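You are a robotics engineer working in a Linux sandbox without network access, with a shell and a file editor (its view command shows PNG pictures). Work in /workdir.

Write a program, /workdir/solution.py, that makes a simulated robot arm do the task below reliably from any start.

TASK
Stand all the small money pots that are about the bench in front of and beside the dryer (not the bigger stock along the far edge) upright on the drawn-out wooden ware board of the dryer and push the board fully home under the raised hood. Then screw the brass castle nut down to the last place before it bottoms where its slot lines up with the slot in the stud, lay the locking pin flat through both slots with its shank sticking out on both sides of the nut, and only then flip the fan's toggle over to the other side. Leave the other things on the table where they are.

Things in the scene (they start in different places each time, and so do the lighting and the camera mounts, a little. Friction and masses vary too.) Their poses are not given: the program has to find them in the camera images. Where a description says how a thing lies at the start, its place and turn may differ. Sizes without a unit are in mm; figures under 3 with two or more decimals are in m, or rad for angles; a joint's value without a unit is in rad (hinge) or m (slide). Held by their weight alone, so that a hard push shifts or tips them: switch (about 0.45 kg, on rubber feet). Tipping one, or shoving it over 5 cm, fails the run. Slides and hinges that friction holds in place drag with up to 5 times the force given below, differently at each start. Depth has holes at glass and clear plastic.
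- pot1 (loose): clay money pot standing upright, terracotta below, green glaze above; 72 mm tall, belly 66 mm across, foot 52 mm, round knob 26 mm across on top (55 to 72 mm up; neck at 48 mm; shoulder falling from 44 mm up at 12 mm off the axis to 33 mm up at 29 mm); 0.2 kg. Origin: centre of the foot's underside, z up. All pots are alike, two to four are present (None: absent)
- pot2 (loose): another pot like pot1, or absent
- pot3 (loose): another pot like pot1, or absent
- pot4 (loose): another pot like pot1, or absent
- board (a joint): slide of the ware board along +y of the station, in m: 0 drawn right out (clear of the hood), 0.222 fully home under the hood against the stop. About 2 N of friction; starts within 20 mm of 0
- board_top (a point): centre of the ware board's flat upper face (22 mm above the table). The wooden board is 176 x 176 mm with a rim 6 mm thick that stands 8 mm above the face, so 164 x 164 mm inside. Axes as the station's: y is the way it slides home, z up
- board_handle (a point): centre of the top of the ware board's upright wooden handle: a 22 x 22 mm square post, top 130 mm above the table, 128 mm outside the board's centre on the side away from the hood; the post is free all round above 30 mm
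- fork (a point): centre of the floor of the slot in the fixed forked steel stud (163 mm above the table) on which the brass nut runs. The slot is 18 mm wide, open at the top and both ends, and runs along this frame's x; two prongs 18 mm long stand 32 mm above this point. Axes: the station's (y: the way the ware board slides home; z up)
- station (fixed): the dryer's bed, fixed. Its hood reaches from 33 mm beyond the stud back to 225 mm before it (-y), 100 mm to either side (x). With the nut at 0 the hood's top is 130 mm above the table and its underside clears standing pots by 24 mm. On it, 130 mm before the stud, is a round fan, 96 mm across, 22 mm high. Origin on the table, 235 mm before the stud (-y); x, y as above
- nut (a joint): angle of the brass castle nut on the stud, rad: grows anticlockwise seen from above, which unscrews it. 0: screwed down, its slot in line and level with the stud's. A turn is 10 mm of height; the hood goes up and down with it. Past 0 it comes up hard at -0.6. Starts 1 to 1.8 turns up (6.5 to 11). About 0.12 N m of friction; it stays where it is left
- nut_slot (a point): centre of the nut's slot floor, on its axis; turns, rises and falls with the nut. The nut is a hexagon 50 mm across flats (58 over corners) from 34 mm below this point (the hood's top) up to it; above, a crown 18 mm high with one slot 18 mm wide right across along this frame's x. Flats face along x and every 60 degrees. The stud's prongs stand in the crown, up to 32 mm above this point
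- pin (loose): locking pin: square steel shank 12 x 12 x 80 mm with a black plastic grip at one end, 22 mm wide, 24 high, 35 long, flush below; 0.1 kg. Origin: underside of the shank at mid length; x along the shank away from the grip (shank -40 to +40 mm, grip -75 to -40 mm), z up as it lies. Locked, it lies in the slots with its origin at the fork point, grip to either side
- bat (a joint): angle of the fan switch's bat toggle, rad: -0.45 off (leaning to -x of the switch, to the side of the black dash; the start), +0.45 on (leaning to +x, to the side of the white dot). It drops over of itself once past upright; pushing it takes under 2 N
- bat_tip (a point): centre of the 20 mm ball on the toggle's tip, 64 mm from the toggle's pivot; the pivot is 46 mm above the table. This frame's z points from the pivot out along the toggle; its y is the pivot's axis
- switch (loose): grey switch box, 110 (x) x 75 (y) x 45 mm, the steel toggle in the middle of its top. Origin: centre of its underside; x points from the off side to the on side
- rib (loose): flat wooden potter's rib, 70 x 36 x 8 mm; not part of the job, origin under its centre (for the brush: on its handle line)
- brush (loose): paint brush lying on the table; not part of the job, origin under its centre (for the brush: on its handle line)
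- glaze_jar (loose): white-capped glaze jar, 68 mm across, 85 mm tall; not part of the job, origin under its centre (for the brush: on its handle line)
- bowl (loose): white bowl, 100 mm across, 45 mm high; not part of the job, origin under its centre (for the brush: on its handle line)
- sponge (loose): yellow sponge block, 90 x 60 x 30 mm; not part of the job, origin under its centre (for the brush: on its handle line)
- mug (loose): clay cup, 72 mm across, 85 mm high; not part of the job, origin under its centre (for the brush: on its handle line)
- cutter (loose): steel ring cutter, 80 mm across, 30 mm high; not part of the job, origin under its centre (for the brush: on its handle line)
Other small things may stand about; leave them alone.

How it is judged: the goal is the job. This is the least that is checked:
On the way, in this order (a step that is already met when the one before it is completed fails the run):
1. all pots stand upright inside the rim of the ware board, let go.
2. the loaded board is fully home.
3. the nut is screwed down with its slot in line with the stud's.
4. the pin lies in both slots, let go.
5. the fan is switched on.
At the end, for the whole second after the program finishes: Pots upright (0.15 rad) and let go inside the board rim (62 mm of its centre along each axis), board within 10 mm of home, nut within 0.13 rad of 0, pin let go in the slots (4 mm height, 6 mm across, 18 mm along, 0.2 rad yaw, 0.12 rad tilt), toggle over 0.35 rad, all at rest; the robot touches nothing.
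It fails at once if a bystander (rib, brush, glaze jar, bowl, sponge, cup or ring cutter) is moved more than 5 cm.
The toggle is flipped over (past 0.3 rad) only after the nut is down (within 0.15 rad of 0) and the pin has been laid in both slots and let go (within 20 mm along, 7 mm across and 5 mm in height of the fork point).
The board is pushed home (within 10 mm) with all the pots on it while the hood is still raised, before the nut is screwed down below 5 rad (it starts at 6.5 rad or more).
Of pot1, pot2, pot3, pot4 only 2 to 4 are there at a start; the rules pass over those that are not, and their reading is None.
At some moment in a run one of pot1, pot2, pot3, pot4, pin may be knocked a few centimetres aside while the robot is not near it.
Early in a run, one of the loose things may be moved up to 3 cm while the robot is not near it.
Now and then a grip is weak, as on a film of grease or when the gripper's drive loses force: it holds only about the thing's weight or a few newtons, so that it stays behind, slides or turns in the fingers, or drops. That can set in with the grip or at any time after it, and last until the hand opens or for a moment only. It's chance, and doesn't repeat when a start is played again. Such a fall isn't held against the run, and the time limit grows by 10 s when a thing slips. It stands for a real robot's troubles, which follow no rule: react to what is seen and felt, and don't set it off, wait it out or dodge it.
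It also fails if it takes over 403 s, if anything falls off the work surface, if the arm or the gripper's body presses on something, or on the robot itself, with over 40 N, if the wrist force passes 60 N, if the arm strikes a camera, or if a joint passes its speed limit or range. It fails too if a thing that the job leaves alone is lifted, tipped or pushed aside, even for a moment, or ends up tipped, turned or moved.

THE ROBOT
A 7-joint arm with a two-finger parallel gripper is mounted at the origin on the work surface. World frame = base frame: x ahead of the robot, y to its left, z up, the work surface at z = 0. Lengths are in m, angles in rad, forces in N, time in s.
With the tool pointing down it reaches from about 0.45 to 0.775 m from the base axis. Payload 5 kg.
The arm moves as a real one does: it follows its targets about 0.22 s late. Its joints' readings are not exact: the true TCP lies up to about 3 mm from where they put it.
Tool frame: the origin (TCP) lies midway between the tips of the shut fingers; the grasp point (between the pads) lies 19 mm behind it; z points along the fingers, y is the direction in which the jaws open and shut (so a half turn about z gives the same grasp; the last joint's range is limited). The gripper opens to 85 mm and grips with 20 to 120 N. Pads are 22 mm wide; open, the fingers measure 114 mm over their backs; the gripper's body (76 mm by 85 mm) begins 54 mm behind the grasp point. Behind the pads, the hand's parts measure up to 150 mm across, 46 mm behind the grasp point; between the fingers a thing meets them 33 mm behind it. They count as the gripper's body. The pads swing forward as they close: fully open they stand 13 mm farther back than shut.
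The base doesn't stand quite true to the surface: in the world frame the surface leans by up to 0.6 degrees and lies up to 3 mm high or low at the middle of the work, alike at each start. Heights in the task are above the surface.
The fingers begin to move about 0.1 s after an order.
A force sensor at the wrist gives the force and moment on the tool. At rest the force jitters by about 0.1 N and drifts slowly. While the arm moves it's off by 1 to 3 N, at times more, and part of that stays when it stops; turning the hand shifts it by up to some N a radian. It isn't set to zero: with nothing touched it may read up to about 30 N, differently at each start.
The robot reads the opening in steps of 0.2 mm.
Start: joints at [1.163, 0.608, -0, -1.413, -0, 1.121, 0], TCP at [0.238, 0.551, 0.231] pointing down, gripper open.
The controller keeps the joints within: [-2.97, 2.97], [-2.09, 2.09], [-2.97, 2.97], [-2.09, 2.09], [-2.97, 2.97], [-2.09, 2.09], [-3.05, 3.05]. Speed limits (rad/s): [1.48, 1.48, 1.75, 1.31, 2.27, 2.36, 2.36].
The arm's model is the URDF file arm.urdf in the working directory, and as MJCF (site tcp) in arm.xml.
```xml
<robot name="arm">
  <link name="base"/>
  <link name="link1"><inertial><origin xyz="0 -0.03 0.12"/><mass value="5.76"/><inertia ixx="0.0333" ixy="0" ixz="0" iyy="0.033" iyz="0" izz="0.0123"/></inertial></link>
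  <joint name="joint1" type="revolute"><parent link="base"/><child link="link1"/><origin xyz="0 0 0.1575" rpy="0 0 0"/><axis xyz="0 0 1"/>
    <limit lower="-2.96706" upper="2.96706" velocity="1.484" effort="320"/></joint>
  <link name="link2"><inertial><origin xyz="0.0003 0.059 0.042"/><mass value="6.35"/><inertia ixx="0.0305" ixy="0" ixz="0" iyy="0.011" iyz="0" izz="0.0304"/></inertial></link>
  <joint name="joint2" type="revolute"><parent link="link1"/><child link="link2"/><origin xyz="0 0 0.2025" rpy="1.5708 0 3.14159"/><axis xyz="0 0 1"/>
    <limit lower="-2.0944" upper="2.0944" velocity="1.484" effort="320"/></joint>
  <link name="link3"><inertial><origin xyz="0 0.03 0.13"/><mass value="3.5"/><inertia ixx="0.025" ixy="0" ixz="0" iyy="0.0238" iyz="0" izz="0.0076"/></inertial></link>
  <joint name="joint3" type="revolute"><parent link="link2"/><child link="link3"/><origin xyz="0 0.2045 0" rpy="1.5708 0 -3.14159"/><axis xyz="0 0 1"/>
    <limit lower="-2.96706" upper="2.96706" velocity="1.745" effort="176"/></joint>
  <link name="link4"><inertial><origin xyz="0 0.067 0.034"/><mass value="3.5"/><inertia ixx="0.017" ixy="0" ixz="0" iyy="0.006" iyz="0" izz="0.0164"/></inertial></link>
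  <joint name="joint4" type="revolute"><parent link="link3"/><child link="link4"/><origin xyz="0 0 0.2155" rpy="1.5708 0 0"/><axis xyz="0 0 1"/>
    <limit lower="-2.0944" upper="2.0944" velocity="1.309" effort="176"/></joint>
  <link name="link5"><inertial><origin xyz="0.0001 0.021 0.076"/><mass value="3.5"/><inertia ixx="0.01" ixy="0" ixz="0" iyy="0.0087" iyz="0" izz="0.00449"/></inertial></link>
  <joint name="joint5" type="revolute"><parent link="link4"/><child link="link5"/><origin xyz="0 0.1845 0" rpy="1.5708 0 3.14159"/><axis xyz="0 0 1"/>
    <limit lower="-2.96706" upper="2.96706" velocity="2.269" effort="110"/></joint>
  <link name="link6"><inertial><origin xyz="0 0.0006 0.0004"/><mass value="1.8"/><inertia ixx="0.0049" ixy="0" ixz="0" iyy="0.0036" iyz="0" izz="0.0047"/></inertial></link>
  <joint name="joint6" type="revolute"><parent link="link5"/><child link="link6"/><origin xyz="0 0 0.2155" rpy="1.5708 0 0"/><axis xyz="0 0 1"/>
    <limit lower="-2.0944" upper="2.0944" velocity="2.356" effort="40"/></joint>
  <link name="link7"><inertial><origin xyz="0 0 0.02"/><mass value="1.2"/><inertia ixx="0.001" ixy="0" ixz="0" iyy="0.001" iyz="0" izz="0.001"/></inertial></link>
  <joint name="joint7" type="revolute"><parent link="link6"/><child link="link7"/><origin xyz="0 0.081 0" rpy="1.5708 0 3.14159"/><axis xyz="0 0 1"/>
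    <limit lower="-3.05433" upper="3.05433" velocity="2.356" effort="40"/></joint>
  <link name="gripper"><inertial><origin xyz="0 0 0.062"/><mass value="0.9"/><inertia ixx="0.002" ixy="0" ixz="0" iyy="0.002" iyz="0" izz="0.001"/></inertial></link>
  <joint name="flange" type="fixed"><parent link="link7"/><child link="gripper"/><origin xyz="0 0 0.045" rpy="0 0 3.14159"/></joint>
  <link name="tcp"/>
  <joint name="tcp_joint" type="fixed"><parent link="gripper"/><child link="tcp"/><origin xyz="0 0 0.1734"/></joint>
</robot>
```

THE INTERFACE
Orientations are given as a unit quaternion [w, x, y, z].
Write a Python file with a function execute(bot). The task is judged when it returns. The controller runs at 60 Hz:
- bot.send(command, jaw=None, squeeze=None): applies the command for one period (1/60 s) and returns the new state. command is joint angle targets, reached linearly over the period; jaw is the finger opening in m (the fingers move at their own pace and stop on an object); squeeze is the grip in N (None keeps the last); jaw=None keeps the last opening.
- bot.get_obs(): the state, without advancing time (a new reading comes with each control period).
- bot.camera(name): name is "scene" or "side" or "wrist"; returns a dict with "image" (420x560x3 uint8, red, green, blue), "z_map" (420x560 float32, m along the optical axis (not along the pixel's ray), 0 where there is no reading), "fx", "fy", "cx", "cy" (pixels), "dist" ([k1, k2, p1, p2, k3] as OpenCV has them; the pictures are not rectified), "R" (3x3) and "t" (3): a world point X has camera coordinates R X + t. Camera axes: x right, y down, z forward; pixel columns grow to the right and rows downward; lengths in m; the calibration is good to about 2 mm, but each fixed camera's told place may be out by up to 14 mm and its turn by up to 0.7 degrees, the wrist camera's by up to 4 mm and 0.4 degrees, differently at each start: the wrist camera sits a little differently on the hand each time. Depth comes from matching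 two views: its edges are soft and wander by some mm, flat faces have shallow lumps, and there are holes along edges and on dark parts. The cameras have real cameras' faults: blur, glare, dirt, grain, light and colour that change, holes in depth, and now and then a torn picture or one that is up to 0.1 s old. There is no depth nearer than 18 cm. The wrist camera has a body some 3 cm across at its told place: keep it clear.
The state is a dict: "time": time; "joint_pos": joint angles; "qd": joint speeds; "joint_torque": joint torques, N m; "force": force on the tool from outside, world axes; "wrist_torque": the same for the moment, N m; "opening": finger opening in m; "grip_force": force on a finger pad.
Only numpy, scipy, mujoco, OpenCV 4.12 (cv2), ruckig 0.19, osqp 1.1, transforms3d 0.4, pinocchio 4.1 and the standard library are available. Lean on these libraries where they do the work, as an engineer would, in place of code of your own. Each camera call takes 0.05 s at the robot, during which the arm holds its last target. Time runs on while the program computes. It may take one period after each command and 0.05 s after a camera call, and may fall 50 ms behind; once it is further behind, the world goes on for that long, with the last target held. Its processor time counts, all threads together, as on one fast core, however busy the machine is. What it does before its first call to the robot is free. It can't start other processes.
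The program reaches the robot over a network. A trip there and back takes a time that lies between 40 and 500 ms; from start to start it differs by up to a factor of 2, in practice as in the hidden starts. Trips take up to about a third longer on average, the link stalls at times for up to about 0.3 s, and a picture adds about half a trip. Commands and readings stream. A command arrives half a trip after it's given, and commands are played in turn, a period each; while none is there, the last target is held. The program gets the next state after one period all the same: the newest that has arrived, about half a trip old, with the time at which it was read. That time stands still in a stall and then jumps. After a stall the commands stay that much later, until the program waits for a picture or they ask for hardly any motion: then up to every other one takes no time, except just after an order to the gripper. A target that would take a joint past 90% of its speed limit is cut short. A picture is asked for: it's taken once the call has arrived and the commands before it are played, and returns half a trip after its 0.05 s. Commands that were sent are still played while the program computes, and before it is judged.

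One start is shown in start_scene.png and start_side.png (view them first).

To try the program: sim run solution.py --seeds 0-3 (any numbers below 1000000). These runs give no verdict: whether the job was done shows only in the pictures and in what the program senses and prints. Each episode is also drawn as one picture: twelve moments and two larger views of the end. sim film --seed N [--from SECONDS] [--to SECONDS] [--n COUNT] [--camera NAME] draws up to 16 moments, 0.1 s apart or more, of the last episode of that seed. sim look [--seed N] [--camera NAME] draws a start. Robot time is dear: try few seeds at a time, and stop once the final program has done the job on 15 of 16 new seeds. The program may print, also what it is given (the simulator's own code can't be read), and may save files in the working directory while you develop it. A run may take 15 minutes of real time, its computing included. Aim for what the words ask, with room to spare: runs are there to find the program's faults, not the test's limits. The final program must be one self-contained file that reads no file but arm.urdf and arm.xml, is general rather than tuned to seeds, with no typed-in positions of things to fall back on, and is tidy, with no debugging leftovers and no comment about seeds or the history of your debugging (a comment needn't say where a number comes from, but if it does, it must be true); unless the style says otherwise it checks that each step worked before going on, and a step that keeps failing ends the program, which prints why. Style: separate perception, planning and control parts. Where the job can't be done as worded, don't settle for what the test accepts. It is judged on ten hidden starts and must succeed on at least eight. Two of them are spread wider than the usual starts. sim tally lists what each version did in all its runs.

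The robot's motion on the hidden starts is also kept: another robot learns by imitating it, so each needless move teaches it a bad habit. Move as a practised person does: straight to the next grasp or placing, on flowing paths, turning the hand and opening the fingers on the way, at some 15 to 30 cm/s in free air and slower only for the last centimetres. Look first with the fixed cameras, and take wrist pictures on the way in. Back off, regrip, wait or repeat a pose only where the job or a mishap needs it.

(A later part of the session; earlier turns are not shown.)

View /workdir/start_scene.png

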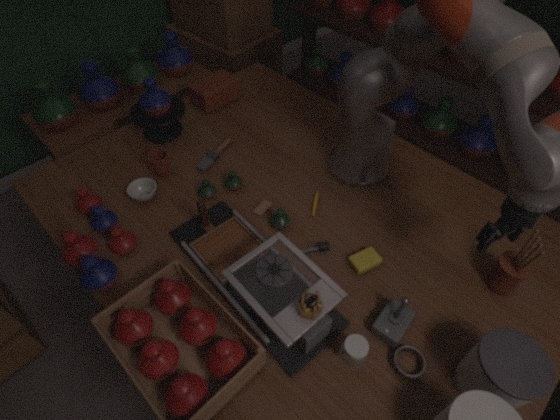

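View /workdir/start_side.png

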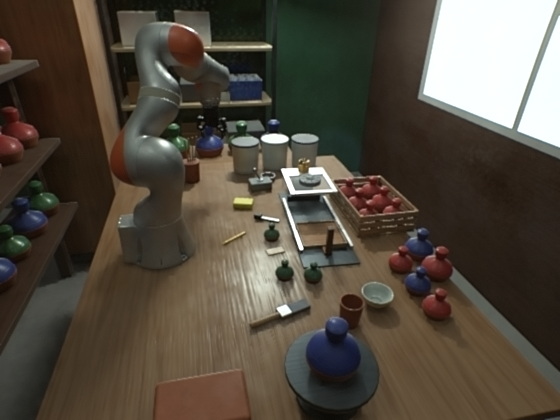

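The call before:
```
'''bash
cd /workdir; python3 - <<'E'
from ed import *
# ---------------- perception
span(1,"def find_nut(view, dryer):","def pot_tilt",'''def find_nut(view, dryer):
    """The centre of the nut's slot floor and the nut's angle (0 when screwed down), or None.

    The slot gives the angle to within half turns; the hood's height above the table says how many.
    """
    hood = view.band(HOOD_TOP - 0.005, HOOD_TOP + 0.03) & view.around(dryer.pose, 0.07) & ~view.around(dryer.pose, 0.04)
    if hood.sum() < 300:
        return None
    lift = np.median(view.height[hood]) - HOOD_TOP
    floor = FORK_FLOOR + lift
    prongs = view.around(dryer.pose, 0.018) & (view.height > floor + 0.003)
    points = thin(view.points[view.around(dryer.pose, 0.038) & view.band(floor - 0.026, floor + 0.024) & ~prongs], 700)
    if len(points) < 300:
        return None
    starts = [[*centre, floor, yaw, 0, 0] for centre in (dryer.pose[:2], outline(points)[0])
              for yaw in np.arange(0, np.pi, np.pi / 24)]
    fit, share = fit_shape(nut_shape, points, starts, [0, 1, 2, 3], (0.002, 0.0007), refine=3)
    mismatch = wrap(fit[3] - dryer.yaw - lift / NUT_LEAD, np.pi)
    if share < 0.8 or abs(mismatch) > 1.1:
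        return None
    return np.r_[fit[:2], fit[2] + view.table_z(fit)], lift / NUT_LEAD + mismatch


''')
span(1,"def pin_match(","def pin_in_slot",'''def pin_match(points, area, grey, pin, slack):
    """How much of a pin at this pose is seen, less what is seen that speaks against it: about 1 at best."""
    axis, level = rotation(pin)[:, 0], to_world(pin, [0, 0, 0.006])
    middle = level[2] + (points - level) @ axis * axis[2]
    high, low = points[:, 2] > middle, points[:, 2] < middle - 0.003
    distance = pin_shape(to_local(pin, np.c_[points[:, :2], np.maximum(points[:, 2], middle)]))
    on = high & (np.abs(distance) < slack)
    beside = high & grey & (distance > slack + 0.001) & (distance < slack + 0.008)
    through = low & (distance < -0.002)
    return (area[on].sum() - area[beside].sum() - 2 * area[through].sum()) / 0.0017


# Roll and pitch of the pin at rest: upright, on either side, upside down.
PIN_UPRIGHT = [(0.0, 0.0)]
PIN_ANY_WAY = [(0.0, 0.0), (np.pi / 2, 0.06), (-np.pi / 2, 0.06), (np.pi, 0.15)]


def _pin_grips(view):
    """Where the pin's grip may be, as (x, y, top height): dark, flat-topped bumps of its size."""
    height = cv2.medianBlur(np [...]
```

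```text
3 13 [(np.float64(1.1063501623913694), array([0.3781, 0.2734, 0.0046, 0.0332, 0.    , 0.    ]))] 
    [(np.float64(1.1063501623913694), array([ 0.3781,  0.2734,  0.0047,  0.0335, -0.0015,  0.    ])), (np.float64(0.8821054437730175), array([ 0.3784,  0.2809,  0.0127, -0.0548,  0.0823,  1.5708])), (np.float64(0.8669234766918689), array([ 0.3809,  0.2667,  0.0123,  0.1013,  0.0833, -1.5708])), (np.float64(0.6713935430766201), array([0.3807, 0.2739, 0.0204, 0.0402, 0.1401, 3.1416]))] 0.018139050000000045 0.04620706699999988
    PinGrasp(pose=array([0.329 , 0.2718, 0.0108, 0.0332, 0.2   , 0.    ]), jaw=0.044, width=0.022, pin=array([0.3781, 0.2734, 0.0046, 0.0332, 0.    , 0.    ]), on_grip=True) 0.024536952999999917 False
3 14 [(np.float64(1.0975646934492247), array([0.3779, 0.2733, 0.0047, 0.0348, 0.    , 0.    ]))] 
    [(np.float64(1.0975646934492247), array([ 0.3779,  0.2733,  0.0047,  0.0348, -0.0004,  0.    ])), (np.float64(0.8778541660055507), array([ 0.3784,  0.2812,  0.0128, -0.045 ,  0.0831,  1.5708])), (np.float64(0.8591209193716222), array([ 0.3799,  0.267 ,  0.0124,  0.104 ,  0.0859, -1.5708])), (np.float64(0.642167108520987), array([0.3789, 0.274 , 0.0207, 0.0406, 0.141 , 3.1416]))] 0.0182092610000002 0.04813452099999993
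    PinGrasp(pose=array([0.3257, 0.2715, 0.0091, 0.0348, 0.04  , 0.    ]), jaw=0.044, width=0.022, pin=array([0.3779, 0.2733, 0.0047, 0.0348, 0.    , 0.    ]), on_grip=True) 0.018313722000000032 False
[[ 0.  -0.   0.1 -0.  -0.  -0.1  0.  -0.  -0.   0.  -0.  -0. ]
 [ 0.   0.   0.   0.   0.   0.   0.   0.   0.   0.   0.   0. ]
 [-0.3  0.2 -0.6 -0.1 -0.1  0.1 -0.2  0.   0.  -0.2  0.  -0.1]
 [-0.   0.   0.1  0.  -0.  -0.   0.  -0.  -0.  -0.1 -0.1  0. ]
 [13.2 13.2 13.2 13.2 13.2 13.2 13.2 13.2 13.2 13.2 13.2 13.2]]
0 12 [(np.float64(0.9537604746449635), array([0.4495, 0.306 , 0.0043, 0.0718, 0.    , 0.    ]))] 
    [(np.float64(0.9537604746449635), array([ 0.4495,  0.306 ,  0.0044,  0.0717, -0.0016,  0.    ])), (np.float64(0.8011630497736298), array([ 0.4501,  0.3137,  0.0123, -0.0464,  0.0839,  1.5708])), (np.float64(0.792776741905875), array([ 0.4511,  0.2988,  0.012 ,  0.1204,  0.0841, -1.5708])), (np.float64(0.6270051244428032), array([0.4522, 0.3044, 0.0198, 0.0819, 0.1437, 3.1416]))] 0.035337911000000055 0.09738232400000002
    PinGrasp(pose=array([0.3921, 0.3019, 0.0083, 0.0718, 0.    , 0.    ]), jaw=0.044, width=0.022, pin=array([0.4495, 0.306 , 0.0043, 0.0718, 0.    , 0.    ]), on_grip=np.True_) 0.017709369999999947 True
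[0.414  0.4399 0.0059 6.2284 0.     0.    ] [0.4136 0.4394 0.006  3.0888 0.     0.    ]
[[ 0.1  0.2  0.1  0.1 -0.   0.1  0.1  0.1  0.1  0.   0.1  0.1]
 [ 0.   0.   0.   0.  -0.   0.   0.   0.   0.   0.   0.   0. ]
 [-0.2 -0.3 -0.6 -0.2 -0.  -0.2 -0.2 -0.2 -0.2 -0.1 -0.4 -0.2]
 [-0.  -0.2  0.7 -0.1 -0.  -0.1 -0.1 -0.1 -0.1  0.1  0.3 -0.1]
 [13.9 13.9 13.9 13.9 13.9 13.9 13.9 13.9 13.9 13.9 13.9 13.9]]
2 11 [(np.float64(0.9398057413283609), array([0.4098, 0.2454, 0.0024, 0.2618, 0.    , 0.    ]))] 
    [(np.float64(0.9367980045654429), array([0.4098, 0.2454, 0.0024, 0.2618, 0.0005, 0.    ])), (np.float64(0.7415496634835376), array([0.4096, 0.2532, 0.0104, 0.1402, 0.0855, 1.5708])), (np.float64(0.7300646327688383), array([ 0.4137,  0.2374,  0.0103,  0.3256,  0.0861, -1.5708])), (np.float64(0.5279220254257834), array([0.4128, 0.2429, 0.0186, 0.2414, 0.1376, 3.1416]))] 0.02074144500000008 0.04865398699999979
    PinGrasp(pose=array([0.354 , 0.2304, 0.0068, 0.2618, 0.04  , 0.    ]), jaw=0.044, width=0.022, pin=array([0.4098, 0.2454, 0.0024, 0.2618, 0.    , 0.    ]), on_grip=np.True_) 0.016438085999999963 True
[0.512  0.366  0.0037 5.7767 0.     0.    ] [0.5115 0.3655 0.0037 2.6343 0.     0.    ]
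[[ 0.7  0.6  0.1 -0.  -0.  -0.2  0.  -0.1 -0.   0.7  0.1  0. ]
 [-0.9 -0.8 -0.   0.   0.  -0.  -0.   0.   0.  -0.8 -0.  -0. ]
 [-2.4 -1.7 -0.4  0.  -0.2  0.9  0.   0.3  0.3 -2.1 -0.4  0. ]
 [ 0.9  0.7  0.5  0.   0.   0.   0.  -0.  -0.   0.8  0.1 -0. ]
 [21.  21.  11.2 11.2 11.2 11.1 11.2 11.2 11.2 21.  11.2 11.2]]
4 13 [(np.float64(0.9453110403716678), array([0.3451, 0.2806, 0.0058, 0.2657, 0.    , 0.    ]))] 
    [(np.float64(0.942562474857395), array([ 0.3452,  0.2807,  0.0058,  0.2658, -0.0025,  0.    ])), (np.float64(0.7916241661037555), array([0.3436, 0.2878, 0.0136, 0.209 , 0.0829, 1.5708])), (np.float64(0.7294770511922413), array([ 0.3478,  0.2727,  0.0135,  0.3421,  0.0838, -1.5708])), (np.float64(0.5438011946607195), array([0.3485, 0.283 , 0.0211, 0.2497, 0.1452, 3.1416]))] 0.01796763900000009 0.04631660599999998
    PinGrasp(pose=array([0.2886, 0.2653, 0.0115, 0.2657, 0.16  , 0.    ]), jaw=0.044, width=0.022, pin=array([0.3451, 0.2806, 0.0058, 0.2657, 0.    , 0.    ]), on_grip=np.True_) 0.0163127150000002 True
[0.5384 0.4433 0.0078 5.9375 0.     0.    ] [0.5247 0.448  0.0081 2.7848 0.     0.    ]
[[-0.   0.2  0.1 -0.1 -0.3  0.   0.   0.  -0.  -0.   0.  -0. ]
 [ 0.  -0.4 -0.   0.   0.  -0.  -0.  -0.   0.   0.  -0.   0. ]
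 [ 0.1 -1.  -0.3 -0.   0.5  0.  -0.  -0.   0.   0.1 -0.1 -0. ]
 [-0.   0.5 -0.1  0.   0.1  0.1  0.  -0.  -0.  -0.1 -0.2  0. ]
 [12.2 22.  12.2 12.2 12.2 12.2 12.2 12.2 12.2 12.2 12.2 12.2]]
data/s_000.pkl (1.01, array([0.45, 0.29, 0.07]))
data/s_001.pkl (1.01, array([0.41, 0.24, 5.94])) (0.6, array([ 0.34, -0.46,  3.62]))
data/s_002.pkl (0.85, array([0.41, 0.23, 0.15]))
data/s_003.pkl (1.17, array([0.4 , 0.19, 5.69]))
data/s_004.pkl (1.0, array([0.35, 0.27, 0.2 ])) (0.76, array([ 0.35, -0.53,  0.3 ])) (0.72, array([ 0.15, -0.67,  3.  ])) (0.37, array([ 0.3 , -0.53, 
data/s_005.pkl (1.11, array([0.42, 0.14, 5.67])) (0.12, array([0.16, 0.65, 1.46]))
data/s_006.pkl (0.86, array([0.35, 0.31, 0.32]))
data/s_007.pkl (1.0, array([0.41, 0.18, 5.93]))
data/s_008.pkl (1.01, array([0.43, 0.2 , 6.03])) (0.28, array([ 0.4 , -0.4 ,  0.17])) (0.14, array([ 0.36, -0.4 ,  2.99]))
data/s_009.pkl (0.55, array([ 0.43, -0.42,  0.18]))
data/s_010.pkl (1.17, array([0.42, 0.14, 5.89]))
data/s_011.pkl (1.05, array([0.44, 0.15, 0.03]))
data/s_012.pkl (0.78, array([0.43, 0.18, 0.44]))
data/s_013.pkl (0.86, array([0.45, 0.11, 6.05])) (0.14, array([ 0.42, -0.38,  0.57]))
data/s_014.pkl (0.8, array([0.44, 0.17, 0.11])) (0.4, array([ 0.35, -0.43,  3.84]))
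data/s_015.pkl (0.23, array([0.41, 0.14, 0.35]))
```

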